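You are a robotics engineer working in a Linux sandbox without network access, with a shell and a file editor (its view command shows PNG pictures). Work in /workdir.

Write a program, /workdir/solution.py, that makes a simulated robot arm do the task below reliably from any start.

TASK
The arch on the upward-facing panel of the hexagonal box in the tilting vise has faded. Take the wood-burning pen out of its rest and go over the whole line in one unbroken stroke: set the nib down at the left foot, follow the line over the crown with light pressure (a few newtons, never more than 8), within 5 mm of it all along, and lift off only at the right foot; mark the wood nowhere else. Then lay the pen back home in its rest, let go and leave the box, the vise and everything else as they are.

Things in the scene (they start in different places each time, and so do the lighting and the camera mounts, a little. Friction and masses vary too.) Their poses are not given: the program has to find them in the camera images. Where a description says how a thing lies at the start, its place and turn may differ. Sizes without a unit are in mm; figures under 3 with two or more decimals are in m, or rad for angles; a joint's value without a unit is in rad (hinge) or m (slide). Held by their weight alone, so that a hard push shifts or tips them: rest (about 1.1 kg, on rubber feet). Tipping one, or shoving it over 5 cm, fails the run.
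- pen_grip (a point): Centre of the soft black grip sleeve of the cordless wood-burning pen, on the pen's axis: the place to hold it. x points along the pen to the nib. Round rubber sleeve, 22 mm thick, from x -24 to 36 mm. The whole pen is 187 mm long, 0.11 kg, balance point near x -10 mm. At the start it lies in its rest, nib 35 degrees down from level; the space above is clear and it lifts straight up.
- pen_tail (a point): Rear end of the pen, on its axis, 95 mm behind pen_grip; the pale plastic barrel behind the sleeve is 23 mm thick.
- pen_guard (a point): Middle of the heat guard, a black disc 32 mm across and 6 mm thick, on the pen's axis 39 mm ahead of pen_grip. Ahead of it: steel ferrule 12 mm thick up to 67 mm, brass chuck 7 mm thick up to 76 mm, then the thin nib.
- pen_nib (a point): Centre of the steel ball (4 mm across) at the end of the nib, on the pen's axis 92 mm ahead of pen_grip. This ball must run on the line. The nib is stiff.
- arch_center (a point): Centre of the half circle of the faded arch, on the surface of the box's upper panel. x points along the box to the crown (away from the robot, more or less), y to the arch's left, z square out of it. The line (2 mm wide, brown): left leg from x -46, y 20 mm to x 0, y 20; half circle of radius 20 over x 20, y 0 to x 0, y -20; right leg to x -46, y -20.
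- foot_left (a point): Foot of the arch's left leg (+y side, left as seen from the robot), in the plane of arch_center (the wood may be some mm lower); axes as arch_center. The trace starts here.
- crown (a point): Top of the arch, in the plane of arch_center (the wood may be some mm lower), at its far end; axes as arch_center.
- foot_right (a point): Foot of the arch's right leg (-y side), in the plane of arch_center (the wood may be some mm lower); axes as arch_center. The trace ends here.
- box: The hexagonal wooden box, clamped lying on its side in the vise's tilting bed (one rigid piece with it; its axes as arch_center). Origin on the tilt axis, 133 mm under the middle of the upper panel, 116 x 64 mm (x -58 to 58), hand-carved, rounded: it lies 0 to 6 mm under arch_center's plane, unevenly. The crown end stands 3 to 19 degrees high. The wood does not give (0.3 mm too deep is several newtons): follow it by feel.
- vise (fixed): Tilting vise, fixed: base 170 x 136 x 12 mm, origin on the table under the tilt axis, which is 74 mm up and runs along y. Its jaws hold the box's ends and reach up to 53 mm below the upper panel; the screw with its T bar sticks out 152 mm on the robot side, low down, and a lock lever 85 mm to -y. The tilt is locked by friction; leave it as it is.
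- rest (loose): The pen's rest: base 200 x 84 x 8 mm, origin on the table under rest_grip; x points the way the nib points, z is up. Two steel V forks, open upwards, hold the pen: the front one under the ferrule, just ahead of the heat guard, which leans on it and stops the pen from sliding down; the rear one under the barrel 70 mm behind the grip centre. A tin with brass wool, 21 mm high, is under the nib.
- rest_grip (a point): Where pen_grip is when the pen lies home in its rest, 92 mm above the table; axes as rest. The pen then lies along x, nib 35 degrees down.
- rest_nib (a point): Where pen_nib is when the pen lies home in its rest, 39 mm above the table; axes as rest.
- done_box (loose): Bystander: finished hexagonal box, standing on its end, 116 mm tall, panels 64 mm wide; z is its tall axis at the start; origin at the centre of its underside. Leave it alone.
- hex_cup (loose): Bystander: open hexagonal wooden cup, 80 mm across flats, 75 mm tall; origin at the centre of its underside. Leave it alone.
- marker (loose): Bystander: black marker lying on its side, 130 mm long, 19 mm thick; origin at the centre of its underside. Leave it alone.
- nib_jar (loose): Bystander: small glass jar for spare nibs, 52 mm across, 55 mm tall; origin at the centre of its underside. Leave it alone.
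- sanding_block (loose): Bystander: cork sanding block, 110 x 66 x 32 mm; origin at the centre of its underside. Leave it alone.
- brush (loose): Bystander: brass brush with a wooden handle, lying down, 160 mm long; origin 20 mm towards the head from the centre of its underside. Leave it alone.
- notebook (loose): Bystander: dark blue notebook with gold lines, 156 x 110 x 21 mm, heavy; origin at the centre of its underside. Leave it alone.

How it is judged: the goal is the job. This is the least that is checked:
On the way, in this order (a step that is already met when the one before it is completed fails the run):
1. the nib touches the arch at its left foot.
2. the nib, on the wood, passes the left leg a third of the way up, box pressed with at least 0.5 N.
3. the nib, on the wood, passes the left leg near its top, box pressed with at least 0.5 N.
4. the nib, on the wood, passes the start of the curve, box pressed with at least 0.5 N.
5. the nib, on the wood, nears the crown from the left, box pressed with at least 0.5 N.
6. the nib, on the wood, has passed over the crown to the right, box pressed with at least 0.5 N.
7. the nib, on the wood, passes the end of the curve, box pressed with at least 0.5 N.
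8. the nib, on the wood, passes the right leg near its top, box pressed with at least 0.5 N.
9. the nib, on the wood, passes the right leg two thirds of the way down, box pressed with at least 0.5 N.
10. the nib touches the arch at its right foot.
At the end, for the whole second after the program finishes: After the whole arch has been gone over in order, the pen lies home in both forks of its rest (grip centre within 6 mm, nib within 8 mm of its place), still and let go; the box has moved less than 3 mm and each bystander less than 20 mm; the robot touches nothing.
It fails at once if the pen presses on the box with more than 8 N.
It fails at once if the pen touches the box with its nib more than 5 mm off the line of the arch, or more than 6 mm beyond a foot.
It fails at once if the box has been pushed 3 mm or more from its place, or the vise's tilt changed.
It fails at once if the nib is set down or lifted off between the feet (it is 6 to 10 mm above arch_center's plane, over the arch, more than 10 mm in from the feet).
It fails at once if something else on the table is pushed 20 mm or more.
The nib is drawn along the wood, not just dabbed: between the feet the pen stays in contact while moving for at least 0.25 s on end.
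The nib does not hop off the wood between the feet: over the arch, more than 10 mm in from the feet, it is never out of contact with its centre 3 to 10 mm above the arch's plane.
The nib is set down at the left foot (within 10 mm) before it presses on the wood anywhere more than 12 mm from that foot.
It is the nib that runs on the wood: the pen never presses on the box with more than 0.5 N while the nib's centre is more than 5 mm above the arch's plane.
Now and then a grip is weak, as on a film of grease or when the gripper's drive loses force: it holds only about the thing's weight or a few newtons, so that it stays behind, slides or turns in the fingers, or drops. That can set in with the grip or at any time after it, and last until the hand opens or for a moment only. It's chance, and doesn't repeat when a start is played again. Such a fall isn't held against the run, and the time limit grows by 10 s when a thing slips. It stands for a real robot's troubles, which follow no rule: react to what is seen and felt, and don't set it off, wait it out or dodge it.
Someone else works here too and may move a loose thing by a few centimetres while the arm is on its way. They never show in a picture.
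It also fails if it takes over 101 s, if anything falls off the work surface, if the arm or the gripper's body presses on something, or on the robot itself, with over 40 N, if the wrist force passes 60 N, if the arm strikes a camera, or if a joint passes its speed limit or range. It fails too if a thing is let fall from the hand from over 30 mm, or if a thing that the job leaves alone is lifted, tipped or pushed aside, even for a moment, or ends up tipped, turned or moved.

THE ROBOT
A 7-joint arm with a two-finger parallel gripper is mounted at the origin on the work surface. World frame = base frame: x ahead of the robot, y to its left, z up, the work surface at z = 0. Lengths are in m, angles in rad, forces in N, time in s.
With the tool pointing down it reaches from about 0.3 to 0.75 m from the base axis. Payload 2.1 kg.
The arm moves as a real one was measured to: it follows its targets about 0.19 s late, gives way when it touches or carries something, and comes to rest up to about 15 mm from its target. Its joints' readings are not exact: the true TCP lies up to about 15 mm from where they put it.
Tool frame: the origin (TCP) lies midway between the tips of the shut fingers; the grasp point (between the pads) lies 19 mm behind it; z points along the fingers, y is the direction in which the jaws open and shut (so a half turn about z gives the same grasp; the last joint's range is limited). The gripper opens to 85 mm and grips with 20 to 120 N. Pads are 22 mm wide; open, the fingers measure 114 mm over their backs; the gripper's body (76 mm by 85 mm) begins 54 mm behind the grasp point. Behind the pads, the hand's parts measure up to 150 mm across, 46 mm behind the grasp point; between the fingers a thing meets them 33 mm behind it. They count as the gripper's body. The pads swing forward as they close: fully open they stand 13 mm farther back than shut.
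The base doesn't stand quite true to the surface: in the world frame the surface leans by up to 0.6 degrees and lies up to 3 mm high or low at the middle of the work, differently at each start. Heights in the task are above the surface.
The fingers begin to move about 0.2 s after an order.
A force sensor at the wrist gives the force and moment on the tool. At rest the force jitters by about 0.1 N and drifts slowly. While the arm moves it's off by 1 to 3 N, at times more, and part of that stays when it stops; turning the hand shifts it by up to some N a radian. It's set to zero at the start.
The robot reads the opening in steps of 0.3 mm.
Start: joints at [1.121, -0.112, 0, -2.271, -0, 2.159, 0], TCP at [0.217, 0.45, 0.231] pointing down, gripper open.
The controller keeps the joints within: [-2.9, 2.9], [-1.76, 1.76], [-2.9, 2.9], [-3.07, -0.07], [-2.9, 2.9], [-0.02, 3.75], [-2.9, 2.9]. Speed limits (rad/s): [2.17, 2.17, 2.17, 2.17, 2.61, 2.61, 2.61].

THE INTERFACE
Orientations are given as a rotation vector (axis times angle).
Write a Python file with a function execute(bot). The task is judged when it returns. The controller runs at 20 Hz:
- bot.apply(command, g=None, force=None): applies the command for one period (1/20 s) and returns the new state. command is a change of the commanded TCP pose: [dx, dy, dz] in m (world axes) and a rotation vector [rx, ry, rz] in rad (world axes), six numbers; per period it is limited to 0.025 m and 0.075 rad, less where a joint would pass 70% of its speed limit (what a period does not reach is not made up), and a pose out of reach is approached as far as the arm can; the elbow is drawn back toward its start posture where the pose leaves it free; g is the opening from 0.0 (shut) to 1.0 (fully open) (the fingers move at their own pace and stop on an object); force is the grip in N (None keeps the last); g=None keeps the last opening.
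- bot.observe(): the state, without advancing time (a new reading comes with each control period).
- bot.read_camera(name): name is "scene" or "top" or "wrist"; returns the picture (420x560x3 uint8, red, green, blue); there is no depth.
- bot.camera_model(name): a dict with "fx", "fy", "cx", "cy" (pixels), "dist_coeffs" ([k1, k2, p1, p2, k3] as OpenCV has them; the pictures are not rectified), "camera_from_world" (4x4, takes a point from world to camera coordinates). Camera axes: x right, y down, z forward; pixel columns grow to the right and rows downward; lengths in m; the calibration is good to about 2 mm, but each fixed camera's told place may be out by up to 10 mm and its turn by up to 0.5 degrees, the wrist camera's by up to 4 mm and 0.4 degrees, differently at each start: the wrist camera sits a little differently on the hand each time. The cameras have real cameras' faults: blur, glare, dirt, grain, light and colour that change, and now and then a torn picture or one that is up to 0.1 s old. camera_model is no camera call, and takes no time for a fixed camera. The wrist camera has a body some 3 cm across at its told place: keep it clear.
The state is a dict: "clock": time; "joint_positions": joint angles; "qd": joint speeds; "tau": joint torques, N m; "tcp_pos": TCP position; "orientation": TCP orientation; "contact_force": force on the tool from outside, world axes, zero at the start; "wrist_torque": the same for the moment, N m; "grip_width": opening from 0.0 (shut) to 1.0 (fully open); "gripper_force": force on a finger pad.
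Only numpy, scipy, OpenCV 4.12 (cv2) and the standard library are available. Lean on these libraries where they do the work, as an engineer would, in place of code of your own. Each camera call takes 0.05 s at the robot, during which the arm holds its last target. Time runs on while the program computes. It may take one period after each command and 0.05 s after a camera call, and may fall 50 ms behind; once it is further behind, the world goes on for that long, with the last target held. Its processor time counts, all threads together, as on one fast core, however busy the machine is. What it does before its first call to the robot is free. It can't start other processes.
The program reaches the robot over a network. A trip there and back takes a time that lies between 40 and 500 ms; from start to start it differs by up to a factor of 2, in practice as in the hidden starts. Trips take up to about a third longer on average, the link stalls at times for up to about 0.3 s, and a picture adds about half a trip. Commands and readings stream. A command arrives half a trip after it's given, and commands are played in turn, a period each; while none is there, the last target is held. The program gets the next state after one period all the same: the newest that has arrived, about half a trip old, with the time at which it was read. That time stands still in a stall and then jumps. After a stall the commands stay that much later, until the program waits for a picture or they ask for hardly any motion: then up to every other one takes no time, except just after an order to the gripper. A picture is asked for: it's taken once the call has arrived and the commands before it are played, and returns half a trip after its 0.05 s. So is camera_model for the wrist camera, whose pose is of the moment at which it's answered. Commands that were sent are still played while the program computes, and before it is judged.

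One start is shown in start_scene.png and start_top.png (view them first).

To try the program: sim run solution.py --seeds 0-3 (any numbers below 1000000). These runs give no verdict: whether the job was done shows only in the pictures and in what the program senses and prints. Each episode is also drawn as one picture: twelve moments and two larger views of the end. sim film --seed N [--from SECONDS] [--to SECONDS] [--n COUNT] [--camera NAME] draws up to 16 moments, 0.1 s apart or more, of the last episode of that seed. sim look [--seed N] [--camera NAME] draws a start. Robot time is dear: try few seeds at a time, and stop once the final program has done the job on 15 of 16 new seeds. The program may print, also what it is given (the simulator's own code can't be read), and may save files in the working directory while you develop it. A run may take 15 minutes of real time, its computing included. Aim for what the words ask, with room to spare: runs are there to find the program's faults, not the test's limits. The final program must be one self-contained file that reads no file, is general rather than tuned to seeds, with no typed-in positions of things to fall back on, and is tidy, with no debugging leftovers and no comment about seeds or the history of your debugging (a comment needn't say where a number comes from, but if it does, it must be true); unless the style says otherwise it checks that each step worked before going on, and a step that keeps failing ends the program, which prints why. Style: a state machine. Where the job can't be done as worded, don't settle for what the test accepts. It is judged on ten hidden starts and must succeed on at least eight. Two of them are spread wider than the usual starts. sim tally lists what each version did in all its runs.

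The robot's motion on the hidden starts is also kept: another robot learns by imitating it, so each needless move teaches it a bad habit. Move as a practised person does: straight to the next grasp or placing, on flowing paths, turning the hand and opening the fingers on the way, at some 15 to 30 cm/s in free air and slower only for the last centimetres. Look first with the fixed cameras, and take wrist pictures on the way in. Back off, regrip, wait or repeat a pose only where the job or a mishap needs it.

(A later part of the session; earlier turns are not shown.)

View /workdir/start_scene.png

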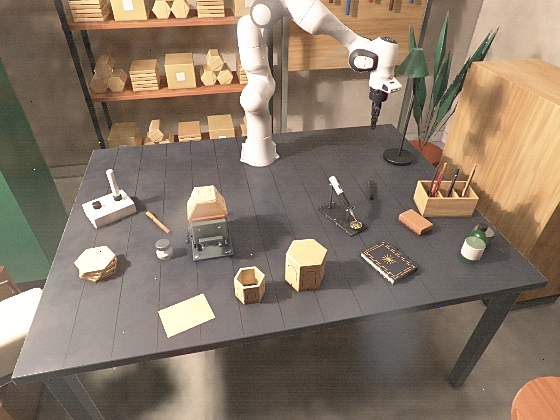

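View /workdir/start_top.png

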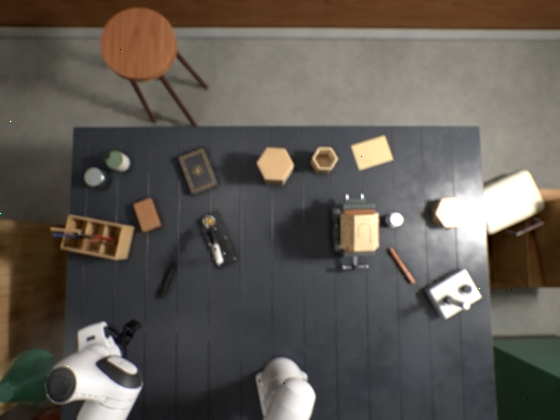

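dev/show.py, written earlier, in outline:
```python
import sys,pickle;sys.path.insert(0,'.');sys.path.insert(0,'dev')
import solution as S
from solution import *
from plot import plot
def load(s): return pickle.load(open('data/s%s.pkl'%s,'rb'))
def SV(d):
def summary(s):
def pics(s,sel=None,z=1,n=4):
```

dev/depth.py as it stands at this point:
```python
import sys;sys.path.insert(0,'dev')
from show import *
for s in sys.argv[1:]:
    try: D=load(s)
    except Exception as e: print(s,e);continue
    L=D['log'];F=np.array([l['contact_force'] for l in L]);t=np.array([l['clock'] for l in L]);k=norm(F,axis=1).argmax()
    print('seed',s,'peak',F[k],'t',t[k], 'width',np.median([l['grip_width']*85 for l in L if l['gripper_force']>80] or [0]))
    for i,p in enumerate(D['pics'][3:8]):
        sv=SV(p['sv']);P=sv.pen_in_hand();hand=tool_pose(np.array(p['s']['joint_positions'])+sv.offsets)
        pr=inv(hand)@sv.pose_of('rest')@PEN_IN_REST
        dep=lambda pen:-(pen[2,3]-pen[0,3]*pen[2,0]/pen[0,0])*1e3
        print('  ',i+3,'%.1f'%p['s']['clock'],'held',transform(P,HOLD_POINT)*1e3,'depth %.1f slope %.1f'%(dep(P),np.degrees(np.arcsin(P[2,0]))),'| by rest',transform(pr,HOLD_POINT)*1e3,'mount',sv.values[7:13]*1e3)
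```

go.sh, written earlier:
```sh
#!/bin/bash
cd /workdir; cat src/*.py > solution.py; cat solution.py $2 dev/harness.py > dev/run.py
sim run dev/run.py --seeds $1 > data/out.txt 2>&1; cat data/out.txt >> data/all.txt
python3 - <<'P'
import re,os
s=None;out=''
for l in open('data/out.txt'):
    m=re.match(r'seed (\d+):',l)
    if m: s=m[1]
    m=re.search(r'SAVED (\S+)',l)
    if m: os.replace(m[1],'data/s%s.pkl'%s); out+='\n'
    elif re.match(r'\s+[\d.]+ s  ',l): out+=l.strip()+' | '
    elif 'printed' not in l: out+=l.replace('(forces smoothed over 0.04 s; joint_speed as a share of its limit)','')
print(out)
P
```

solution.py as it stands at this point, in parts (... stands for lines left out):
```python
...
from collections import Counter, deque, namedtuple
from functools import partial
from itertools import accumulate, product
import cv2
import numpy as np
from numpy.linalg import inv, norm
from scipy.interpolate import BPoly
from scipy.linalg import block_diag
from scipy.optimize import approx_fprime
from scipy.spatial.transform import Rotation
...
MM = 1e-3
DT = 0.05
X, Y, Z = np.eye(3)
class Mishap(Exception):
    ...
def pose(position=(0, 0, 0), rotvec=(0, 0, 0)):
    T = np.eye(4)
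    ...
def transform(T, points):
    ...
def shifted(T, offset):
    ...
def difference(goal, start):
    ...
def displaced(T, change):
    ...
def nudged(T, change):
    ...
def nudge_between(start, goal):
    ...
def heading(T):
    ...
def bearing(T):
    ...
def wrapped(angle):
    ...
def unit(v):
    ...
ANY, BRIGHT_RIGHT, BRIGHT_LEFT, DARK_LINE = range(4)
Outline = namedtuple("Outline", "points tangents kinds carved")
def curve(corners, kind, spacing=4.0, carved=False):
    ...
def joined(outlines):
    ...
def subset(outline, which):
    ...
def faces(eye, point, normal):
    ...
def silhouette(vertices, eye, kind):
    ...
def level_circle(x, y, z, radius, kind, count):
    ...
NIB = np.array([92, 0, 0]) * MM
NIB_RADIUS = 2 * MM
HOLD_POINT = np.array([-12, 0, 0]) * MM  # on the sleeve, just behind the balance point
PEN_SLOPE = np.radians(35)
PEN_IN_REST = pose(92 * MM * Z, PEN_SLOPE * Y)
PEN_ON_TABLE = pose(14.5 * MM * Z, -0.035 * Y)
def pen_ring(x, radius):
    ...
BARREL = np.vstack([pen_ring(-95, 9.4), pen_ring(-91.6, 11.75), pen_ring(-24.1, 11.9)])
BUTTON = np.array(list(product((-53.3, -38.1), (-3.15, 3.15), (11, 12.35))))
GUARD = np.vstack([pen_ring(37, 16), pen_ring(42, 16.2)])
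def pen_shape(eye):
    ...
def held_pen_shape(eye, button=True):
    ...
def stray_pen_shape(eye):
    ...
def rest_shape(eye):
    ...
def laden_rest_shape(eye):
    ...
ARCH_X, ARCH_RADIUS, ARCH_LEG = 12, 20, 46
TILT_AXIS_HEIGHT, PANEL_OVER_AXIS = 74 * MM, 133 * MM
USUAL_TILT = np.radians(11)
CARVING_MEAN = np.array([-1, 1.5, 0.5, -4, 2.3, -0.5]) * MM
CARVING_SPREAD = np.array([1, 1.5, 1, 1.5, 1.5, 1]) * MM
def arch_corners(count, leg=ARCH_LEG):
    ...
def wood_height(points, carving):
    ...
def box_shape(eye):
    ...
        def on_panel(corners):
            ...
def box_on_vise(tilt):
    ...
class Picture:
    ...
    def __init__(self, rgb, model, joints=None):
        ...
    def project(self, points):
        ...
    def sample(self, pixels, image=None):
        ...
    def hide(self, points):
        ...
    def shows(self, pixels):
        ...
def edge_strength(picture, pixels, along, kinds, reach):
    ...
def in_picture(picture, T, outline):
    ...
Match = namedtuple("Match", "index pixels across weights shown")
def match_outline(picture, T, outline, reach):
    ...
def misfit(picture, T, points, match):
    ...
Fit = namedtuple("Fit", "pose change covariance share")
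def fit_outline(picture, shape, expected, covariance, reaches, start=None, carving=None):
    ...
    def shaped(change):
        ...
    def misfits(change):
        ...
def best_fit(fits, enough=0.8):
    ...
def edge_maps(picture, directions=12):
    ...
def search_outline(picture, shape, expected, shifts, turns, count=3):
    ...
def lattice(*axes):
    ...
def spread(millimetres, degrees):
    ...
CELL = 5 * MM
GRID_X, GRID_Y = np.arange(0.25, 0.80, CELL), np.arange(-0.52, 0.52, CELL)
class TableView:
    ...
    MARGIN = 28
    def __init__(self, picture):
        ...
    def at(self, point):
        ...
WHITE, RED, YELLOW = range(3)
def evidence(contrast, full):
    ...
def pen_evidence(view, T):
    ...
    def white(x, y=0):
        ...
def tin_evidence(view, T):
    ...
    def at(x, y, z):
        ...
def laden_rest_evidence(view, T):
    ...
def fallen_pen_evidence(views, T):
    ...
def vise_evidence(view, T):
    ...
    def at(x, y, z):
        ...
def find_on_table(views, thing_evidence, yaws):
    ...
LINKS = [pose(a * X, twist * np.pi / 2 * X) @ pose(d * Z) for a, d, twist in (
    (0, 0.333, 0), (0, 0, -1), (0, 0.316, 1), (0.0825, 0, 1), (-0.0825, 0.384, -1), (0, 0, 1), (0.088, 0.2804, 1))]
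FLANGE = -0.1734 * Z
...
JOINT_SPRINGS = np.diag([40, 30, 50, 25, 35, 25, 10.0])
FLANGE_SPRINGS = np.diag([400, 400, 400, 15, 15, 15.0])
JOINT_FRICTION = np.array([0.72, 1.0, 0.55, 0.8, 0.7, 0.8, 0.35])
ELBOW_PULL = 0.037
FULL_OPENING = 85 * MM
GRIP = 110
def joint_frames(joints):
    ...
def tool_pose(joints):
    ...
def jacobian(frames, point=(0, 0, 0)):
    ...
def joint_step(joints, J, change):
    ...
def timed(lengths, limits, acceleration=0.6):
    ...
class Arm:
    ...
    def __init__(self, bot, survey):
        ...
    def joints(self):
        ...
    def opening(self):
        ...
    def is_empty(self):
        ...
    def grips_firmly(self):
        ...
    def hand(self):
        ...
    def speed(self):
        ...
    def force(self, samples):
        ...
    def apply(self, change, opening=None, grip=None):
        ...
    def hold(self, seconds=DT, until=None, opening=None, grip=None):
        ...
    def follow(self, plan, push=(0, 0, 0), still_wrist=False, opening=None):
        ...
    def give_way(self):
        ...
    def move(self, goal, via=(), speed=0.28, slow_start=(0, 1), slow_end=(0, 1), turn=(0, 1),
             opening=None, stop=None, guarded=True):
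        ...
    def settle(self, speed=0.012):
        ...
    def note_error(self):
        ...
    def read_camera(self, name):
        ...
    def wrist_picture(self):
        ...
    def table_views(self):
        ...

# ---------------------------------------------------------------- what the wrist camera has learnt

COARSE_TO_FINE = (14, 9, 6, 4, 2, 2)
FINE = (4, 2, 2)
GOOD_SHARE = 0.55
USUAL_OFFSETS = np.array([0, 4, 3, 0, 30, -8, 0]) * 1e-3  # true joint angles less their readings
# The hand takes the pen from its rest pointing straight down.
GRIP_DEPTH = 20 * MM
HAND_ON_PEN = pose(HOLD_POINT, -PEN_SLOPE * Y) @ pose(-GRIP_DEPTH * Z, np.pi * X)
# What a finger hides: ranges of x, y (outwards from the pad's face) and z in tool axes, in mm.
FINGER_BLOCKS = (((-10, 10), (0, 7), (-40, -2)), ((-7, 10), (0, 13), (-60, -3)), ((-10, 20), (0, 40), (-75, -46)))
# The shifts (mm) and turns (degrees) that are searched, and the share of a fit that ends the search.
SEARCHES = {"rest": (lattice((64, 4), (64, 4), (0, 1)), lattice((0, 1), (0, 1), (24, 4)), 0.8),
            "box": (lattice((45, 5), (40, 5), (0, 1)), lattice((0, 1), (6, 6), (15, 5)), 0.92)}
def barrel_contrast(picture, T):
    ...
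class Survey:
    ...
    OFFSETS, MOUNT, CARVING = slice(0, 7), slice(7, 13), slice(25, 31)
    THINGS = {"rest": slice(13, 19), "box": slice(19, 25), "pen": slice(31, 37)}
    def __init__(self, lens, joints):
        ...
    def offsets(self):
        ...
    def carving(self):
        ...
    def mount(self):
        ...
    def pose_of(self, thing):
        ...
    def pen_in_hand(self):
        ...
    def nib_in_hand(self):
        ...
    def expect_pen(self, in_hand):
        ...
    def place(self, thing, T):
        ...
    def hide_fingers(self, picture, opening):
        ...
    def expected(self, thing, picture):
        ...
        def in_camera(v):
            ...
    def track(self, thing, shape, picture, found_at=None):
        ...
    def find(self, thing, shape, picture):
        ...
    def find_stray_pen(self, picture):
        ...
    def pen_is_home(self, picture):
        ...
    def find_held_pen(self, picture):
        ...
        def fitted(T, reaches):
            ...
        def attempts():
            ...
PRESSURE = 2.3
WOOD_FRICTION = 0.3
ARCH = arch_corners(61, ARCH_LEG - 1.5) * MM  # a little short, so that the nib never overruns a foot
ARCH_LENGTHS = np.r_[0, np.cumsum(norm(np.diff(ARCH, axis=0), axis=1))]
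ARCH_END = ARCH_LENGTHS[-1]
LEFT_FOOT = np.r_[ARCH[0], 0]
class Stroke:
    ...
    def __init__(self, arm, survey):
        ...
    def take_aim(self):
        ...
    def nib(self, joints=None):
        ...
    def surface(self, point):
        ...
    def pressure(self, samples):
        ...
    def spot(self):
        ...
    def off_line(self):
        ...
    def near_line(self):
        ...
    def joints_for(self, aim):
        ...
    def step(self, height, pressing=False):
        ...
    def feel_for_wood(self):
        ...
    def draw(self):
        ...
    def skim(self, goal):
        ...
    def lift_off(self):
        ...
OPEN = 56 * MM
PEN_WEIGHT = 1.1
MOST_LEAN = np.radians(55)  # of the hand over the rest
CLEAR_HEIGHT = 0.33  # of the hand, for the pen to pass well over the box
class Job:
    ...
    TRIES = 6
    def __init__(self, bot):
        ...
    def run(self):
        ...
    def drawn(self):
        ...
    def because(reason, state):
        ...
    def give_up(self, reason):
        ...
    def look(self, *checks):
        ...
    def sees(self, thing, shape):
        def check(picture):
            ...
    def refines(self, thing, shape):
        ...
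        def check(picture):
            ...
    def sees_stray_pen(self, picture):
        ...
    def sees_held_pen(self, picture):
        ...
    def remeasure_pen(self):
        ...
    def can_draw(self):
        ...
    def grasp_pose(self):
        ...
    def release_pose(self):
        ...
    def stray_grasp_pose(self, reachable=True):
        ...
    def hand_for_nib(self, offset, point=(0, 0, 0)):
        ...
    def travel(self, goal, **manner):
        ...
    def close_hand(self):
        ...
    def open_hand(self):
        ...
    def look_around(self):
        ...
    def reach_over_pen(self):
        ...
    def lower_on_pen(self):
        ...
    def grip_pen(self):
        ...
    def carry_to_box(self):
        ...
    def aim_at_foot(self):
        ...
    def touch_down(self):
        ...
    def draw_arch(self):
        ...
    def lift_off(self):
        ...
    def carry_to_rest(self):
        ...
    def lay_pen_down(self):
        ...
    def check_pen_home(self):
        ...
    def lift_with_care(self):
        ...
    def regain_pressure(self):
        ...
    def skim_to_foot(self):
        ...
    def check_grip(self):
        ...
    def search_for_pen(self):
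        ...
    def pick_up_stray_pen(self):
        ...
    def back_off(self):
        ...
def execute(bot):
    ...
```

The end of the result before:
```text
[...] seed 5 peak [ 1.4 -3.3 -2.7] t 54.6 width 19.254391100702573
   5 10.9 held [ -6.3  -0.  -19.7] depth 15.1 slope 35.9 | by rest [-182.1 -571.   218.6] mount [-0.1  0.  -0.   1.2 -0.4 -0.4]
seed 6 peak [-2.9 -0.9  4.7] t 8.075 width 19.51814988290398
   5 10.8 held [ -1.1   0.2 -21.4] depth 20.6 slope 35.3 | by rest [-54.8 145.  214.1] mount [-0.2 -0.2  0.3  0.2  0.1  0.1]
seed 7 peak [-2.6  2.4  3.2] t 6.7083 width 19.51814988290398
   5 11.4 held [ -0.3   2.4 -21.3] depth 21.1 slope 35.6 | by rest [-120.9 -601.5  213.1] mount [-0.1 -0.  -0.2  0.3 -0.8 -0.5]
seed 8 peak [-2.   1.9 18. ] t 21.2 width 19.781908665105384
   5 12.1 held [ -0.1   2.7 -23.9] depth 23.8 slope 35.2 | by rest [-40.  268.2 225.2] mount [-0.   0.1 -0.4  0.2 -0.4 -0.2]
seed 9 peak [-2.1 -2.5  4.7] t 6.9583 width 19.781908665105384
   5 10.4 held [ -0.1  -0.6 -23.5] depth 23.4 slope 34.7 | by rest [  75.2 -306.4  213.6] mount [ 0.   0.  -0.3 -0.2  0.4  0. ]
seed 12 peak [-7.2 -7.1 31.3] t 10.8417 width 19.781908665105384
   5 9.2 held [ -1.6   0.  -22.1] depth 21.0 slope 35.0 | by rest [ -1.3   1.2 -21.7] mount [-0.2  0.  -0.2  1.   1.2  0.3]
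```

```bash
cd /workdir && python3 - <<'P'
import sys;sys.path.insert(0,'dev')
from ed import *
import inspect;print(inspect.getsource(rep))
P
grep -n "HOLD_POINT\|GRIP_DEPTH\|HAND_ON_PEN" src/*.py; cat dev/replay.py; cat dev/edgeprobe.py; grep -n -i -A8 "edge" data/all.txt | head -80
```

```bash
cd /workdir && python3 - <<'P'
import sys;sys.path.insert(0,'dev')
from show import *
I=[]
for s in (3,4,22,25): I+=pics(s,[5,6],1)
cv2.imwrite('data/m.png',grid(I,4))
P
```

View /workdir/data/m.png

```text
def rep(f,*pairs):
    p='/workdir/src/'+f+'.py';s=open(p).read()
    for a,b in zip(pairs[::2],pairs[1::2]):
        assert s.count(a)==1,(f,a,s.count(a));s=s.replace(a,b)
    open(p,'w').write(s)

src/b1_shapes.py:19:HOLD_POINT = np.array([-12, 0, 0]) * MM  # on the sleeve, just behind the balance point
src/f_survey.py:8:GRIP_DEPTH = 20 * MM
src/f_survey.py:9:HAND_ON_PEN = pose(HOLD_POINT, -PEN_SLOPE * Y) @ pose(-GRIP_DEPTH * Z, np.pi * X)
src/f_survey.py:40:        self.expect_pen(inv(HAND_ON_PEN))
src/g_job.py:225:        return self.survey.pose_of("rest") @ PEN_IN_REST @ HAND_ON_PEN
src/g_job.py:235:        grip, yaw = transform(pen, HOLD_POINT), heading(pen)
src/g_job.py:239:        return hand @ pose(-np.clip(grip[2] - 3 * MM, 9 * MM, GRIP_DEPTH) * Z, np.pi * X)
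src/g_job.py:299:        self.survey.expect_pen(inv(HAND_ON_PEN))
src/g_job.py:353:            self.travel(goal @ PEN_IN_REST @ HAND_ON_PEN, turn=(0.15, 0.85), stop=self.arm.is_empty)
import sys,time;sys.path.insert(0,'dev')
from show import *
def replay(s,upto=99,mod=None,verbose=True):
    D=load(s);W=[i for i,p in enumerate(D['pics']) if p['n']=='wrist'];old=SV(D['pics'][W[0]]['sv'])
    sv=Survey(old.lens,D['pics'][0]['s']['joint_positions']);sv.told_mount=old.told_mount
    for k in old.places: sv.place(k,old.places[k])
    f0=S.fit_outline;last=[];out=[];snap={}
    def f(*a,**k): r=f0(*a,**k);last.append(r);return r
    S.fit_outline=f
    for i in W:
        if i>upto: break
        p=D['pics'][i];P=Picture(mod(p['im']) if mod else p['im'],p['m'],p['s']['joint_positions'])
        for sh in dict.fromkeys(f['shape'][:3] for f in D['fits'] if f['pic']==i):
            t=time.process_time()
            if sh=='lad': sv.hide_fingers(P,.056);ok=sv.find('rest',laden_rest_shape,P);sv.expect_pen(inv(HAND_ON_PEN))
            if sh=='hel': ok=sv.find_held_pen(P)
            if sh=='res': ok=sv.find('rest',rest_shape,P)
            if sh=='box': ok=(sv.track if i==6 else sv.find)('box',box_shape,P)
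            out.append('%d%s%s:%.2f(%.1f,%dms)'%(i,sh,'' if ok else '!!',last[-1].share,norm(last[-1].change[:3])*1e3,(time.process_time()-t)*1e3)+(str(transform(sv.told_mount@sv.pen,NIB)*1e3) if sh=='hel' else ''))
    S.fit_outline=f0
    if verbose: print(s,' '.join(out))
    return D,sv
if __name__=='__main__':
  for s in ('e4','e5',3,2):
    replay(s);D,sv=replay(s,6,verbose=False);st=D['stroke']
    n=np.array([transform(inv(sv.pose_of('box'))@tool_pose(D['log'][x['i']]['joint_positions']+sv.offsets),sv.nib_in_hand()) for x in st]);n[:,2]-=wood_height(n,sv.carving)+NIB_RADIUS
    c=np.array([x['F'][2]>.6 for x in st]);print('  shift',(n-[x['nib'] for x in st]).mean(0)*1e3,'contact z',np.percentile(n[c,2],[10,50,90])*1e3,sv.values[[15,21]]*1e3)

def _draw(self):
    global ARCH,ARCH_LENGTHS,ARCH_END
    arm=self.arm
    for a,b in (((-48,0),(-68,0)),((48,0),(68,0)),((0,24),(0,44)),((0,-24),(0,-44))):
        ARCH=np.array([a,b])*MM;ARCH_LENGTHS=np.array([0,.02]);ARCH_END=.05
        goal=self.hand_for_nib((0,0,9),np.r_[ARCH[0],0]); arm.move(goal,[goal[:3,3]+0.03*Z]*2,speed=0.15,slow_end=(0.006,0.03))
        s=Stroke(arm,self.survey); s.lag=.7; s.feel_for_wood(); s.draw()
        s.lift_off(); arm.move(shifted(arm.hand(),0.035*Z))
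    return self.carry_to_rest
Job.touch_down=_draw
Job.drawn=True
```

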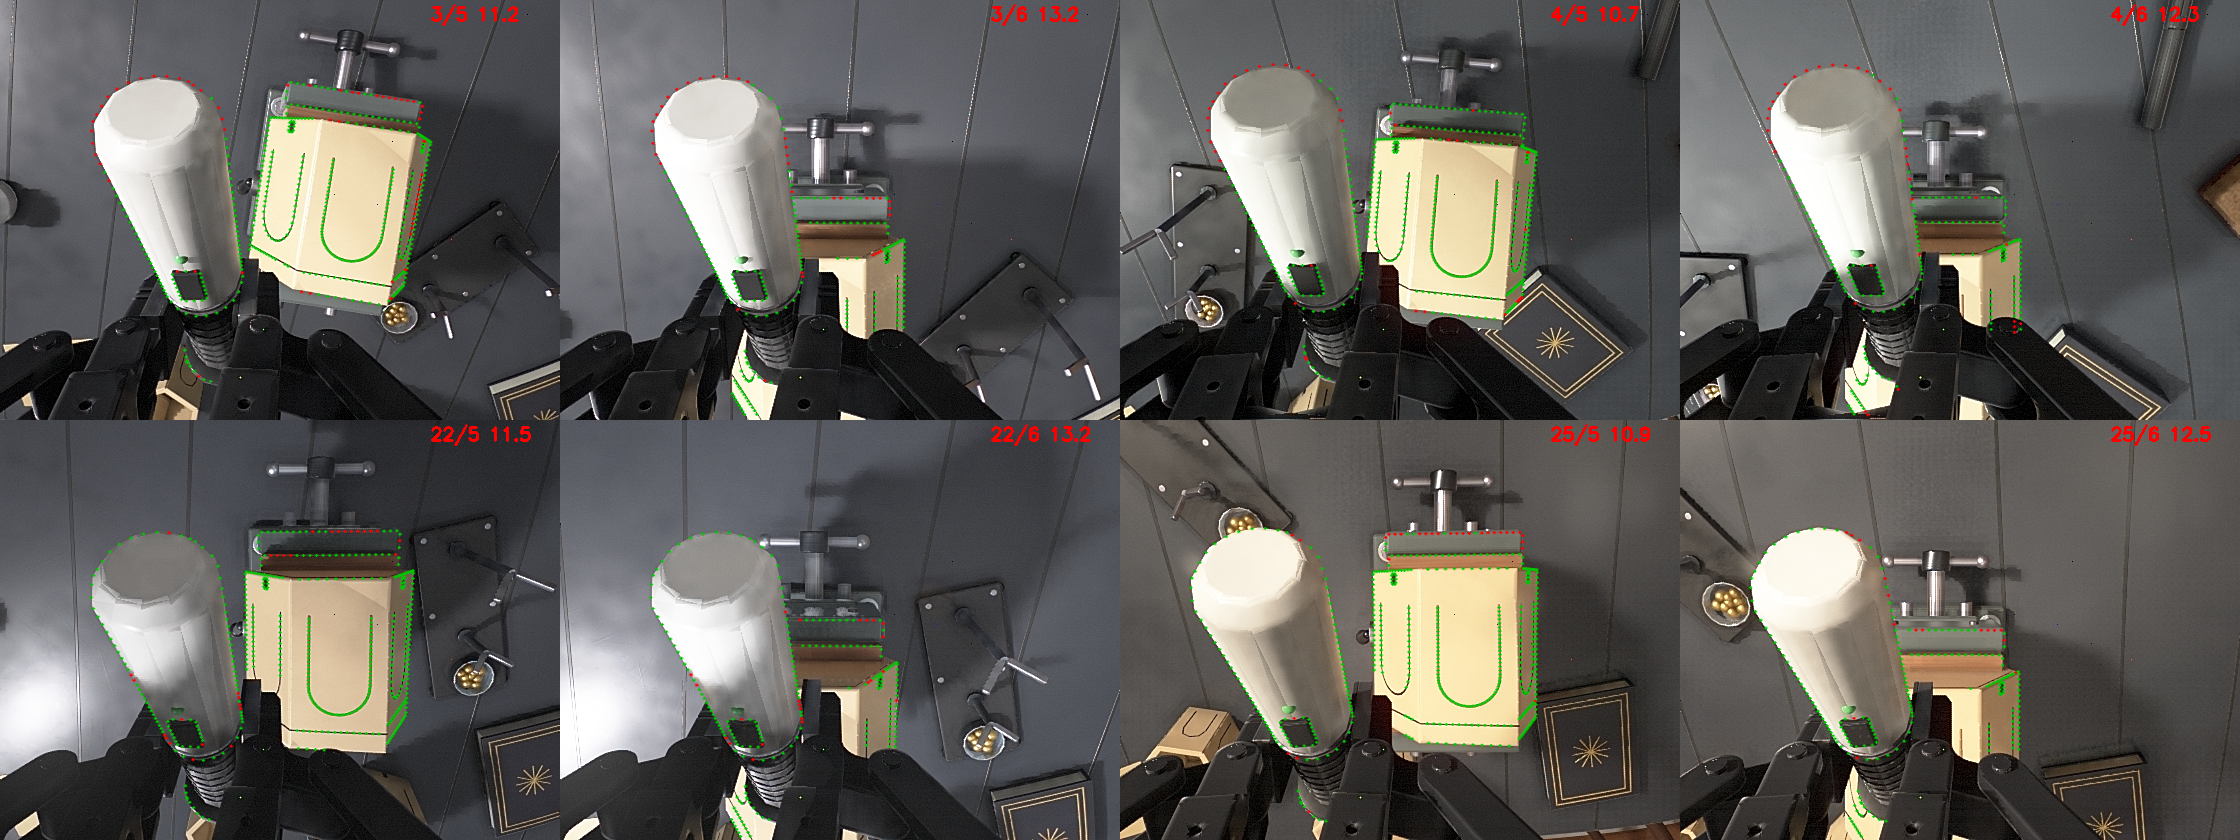

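```bash
cd /workdir && python3 - <<'P'
import sys;sys.path.insert(0,'dev')
from ed import *
rep('b1_shapes','HOLD_POINT = np.array([-12, 0, 0]) * MM  # on the sleeve, just behind the balance point',
 'HOLD_POINT = np.array([-5, 0, 0]) * MM  # near the balance point, with the pads clear of the thicker barrel')
rep('f_survey','# The hand takes the pen from its rest pointing straight down.\nGRIP_DEPTH = 20 * MM',
 '# The hand takes the pen from its rest pointing straight down.\nGRIP_DEPTH = 15 * MM  # in the pads\' front half: on a thing held far back the fingers curl in')
P
cat src/*.py > solution.py; grep -n "HOLD_POINT =\|GRIP_DEPTH =" solution.py; python3 dev/replay.py; dev/go.sh 25,27; python3 dev/depth.py 25 27 | grep -E "seed|^   5"; python3 dev/show.py 25 27
```

```text
136:HOLD_POINT = np.array([-5, 0, 0]) * MM  # near the balance point, with the pads clear of the thicker barrel
708:GRIP_DEPTH = 15 * MM  # in the pads' front half: on a thing held far back the fingers curl in
e4 2lad:0.95(3.3,401ms) 3lad:0.88(1.4,40ms) 4hel:0.94(0.0,18ms)[77.9  1.3 41.9] 4res:1.00(0.4,33ms) 5hel:0.94(0.1,10ms)[77.9  1.2 41.8] 5box:0.98(2.8,198ms) 6hel:0.95(0.2,10ms)[78.2  1.1 41.7] 6box:0.90(0.2,34ms) 7hel:0.94(0.1,10ms)[78.3  1.  41.7] 8hel:0.97(0.1,10ms)[78.2  1.1 41.6] 9hel:0.95(0.1,10ms)[78.2  1.1 41.8] 10hel:0.94(0.1,10ms)[78.3  1.1 41.7] 11hel:0.98(0.1,10ms)[78.   1.1 41.8] 11box:0.97(0.5,42ms) 12hel:0.86(0.1,11ms)[78.3  1.  41.6] 12box:0.97(0.7,41ms) 13hel:0.95(0.2,10ms)[77.9  1.2 41.9] 13box:0.90(0.5,41ms) 14hel:0.95(0.1,10ms)[78.   1.2 41.8] 14box:0.93(0.5,38ms) 15hel:0.92(0.2,10ms)[78.   1.1 41.9] 15res:0.96(0.4,34ms) 16lad:0.94(0.2,40ms)
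  shift [ 0.2 -0.3  0.9] contact z [-4.1 -2.7 -2.4] [-1.5  1.8]
e5 2lad:0.96(3.9,303ms) 3lad:0.90(1.9,35ms) 4hel:0.91(0.2,9ms)[79.5  0.5 41.6] 4res:0.98(0.2,29ms) 5hel:0.97(0.2,13ms)[79.6  0.2 41.4] 5box:0.94(2.6,214ms) 6hel:0.97(0.2,13ms)[80.   0.2 41.2] 6box:0.85(0.5,34ms) 7hel:0.94(0.1,11ms)[80.1  0.1 41.1] 8hel:0.98(0.0,10ms)[80.1  0.2 41.1] 9hel:1.00(0.1,12ms)[80.   0.3 41.2] 10hel:0.97(0.1,11ms)[80.   0.2 41.2] 11hel:0.98(0.3,11ms)[79.4  0.3 41.6] 11box:0.95(0.3,38ms) 12hel:0.90(0.1,13ms)[79.4  0.3 41.7] 12box:0.90(1.1,43ms) 13hel:0.99(0.1,10ms)[79.7  0.4 41.4] 13box:0.88(0.3,41ms) 14hel:0.96(0.1,11ms)[79.5  0.3 41.6] 14box:0.93(0.2,40ms) 15hel:0.86(0.1,10ms)[79.6  0.4 41.6] 15res:0.93(0.3,33ms) 16lad:0.93(0.4,39ms)
  shift [0.7 0.3 1.3] contact z [-3.6 -2.4 -2.1] [-0.7 -1.5]
3 2lad:0.94(3.5,290ms) 3lad:0.89(1.9,39ms) 4hel:0.95(0.0,16ms)[79.9  1.1 42.7] 4res:1.00(0.6,30ms) 5hel:0.97(0.2,9ms)[79.9  1.2 42.5] 5box:0.93(1.1,193ms) 6hel:0.97(0.3,8ms)[80.3  1.  42.3] 6box:0.90(0.5,31ms) 7hel:0.99(0.2,8ms)[80.   1.2 42.6] 7res:0.94(0.4,27ms) 8lad:0.90(0.5,39ms)
  shift [0.3 0.1 1.1] contact z [-3.5 -2.9 -2.6] [-2.9 -0.7]
2 2lad:0.96(7.8,285ms) 3lad:0.91(2.8,38ms) 4hel:0.97(1.0,10ms)[79.6  0.5 42.1] 4res:1.00(0.6,31ms) 5hel:0.95(0.6,17ms)[83.3  0.7 37.7] 5box:0.99(5.6,195ms) 6hel:0.95(0.2,10ms)[83.7  0.6 37.3] 6box:0.93(0.9,33ms)
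  shift [0.6 0.1 1.5] contact z [-4.9 -4.8 12.8] [-5.   3.9]
seed 25: ran (46.78 s, 0.59 s of it while the program computed)
  peaks : {'wrist_N': 7.56, 'joint_speed': 0.47}
0.1 look around | 0.5 reach over pen | 4.2 lower on pen | 6.6 grip pen | 8.0 carry to box | 10.4 aim at foot | 12.4 touch down | 15.3 draw arch |              drawn with up to 4.4 N, up to 1.1 mm off the line
37.9 lift off | 38.3 carry to rest | 41.3 lay pen down | 43.8 check pen home |     Done: the arch is drawn and the pen lies home.

seed 27: ran (48.23 s, 0.66 s of it while the program computed)
  peaks : {'wrist_N': 4.14, 'joint_speed': 0.41}
0.1 look around | 0.6 reach over pen | 4.3 lower on pen | 7.0 grip pen | 8.3 carry to box | 11.0 aim at foot | 13.5 touch down | 16.4 draw arch |              drawn with up to 4.1 N, up to 1.4 mm off the line
39.0 lift off | 39.5 carry to rest | 42.5 lay pen down | 45.2 check pen home |     Done: the arch is drawn and the pen lies home.

seed 25 drawn, picture: /workdir/pics/film_48_25.png
seed 27 drawn, picture: /workdir/pics/film_48_27.png
2 run

seed 25 peak [-4.3  2.4  5.6] t 7.4583 width 19.254391100702573
   5 10.9 held [  0.4   3.4 -16.6] depth 16.8 slope 35.3 | by rest [-84.3 182.8 219.5] mount [ 0.1 -0.   0.1 -1.4  0.6  0.4]
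seed 27 peak [-3.5 -0.8  3.9] t 8.5667 width 19.254391100702573
   5 11.6 held [  1.2  -1.1 -17. ] depth 17.8 slope 35.7 | by rest [ -14.4 -311.3  221.7] mount [-0.2  0.3 -0.6 -0.6 -0.8 -0.1]
seed 25 trip 0.10 T 45.1 cal [-0.1  6.9  7.7  3.6 35.4 -6.8 -3.5 -0.2 -0.3  0.4 -1.3  1.7  0.2] carv [-0.6  1.   0.5 -4.2  2.5 -0.4] tilt 15
    2lad:0.90(1.5) 3lad:0.89(1.8) 4hel:0.92(0.0) 4res:1.00(0.9) 5hel:0.95(0.2) 5box:0.93(2.8) 6hel:0.94(0.1) 6box:0.92(0.6) 7hel:0.87(0.2) 7res:0.94(0.5) 8hel:0.93(0.1) 8res:0.98(0.2) 9lad:0.93(0.4) 9pen:0.95(0.7) 9res:0.96(0.4)
    nib [79.2  3.7 39.6] [79.6  3.8 39.2] [79.7  3.7 39.2] [79.4  3.6 39.5] [79.2  3.6 39.7]
    cross -0.5..1.1  F mid 1.0..3.9 max 4.4 first [-32.7  20.7  -4.7] last [-34.1 -20.2  -4.1] z -5.1..-3.5
seed 27 trip 0.14 T 46.5 cal [-0.1  1.5  6.2 -0.8 26.3 -9.1 -4.1 -0.7  0.2 -0.3  1.6  0.  -0.3] carv [-1.2  1.9  0.7 -4.6  2.2 -0.5] tilt 18
    2lad:0.95(3.5) 3lad:0.83(1.8) 4hel:0.99(0.0) 4res:0.98(0.4) 5hel:0.99(0.2) 5box:0.97(0.4) 6hel:0.96(0.1) 6box:0.84(1.4) 7hel:0.95(0.1) 7res:0.96(1.3) 8hel:0.97(0.1) 8res:1.00(0.3) 9lad:0.91(0.3) 9pen:0.96(0.4) 9res:0.91(0.5)
    nib [79.7 -1.6 40.4] [79.5 -1.8 40.5] [79.8 -1.8 40.2] [79.8 -1.6 40.2] [79.5 -1.5 40.7]
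    cross -0.5..2.3  F mid 1.1..3.4 max 4.1 first [-26.8  22.3  12. ] last [-34.4 -19.6  -2.5] z -4.3..-2.8
```

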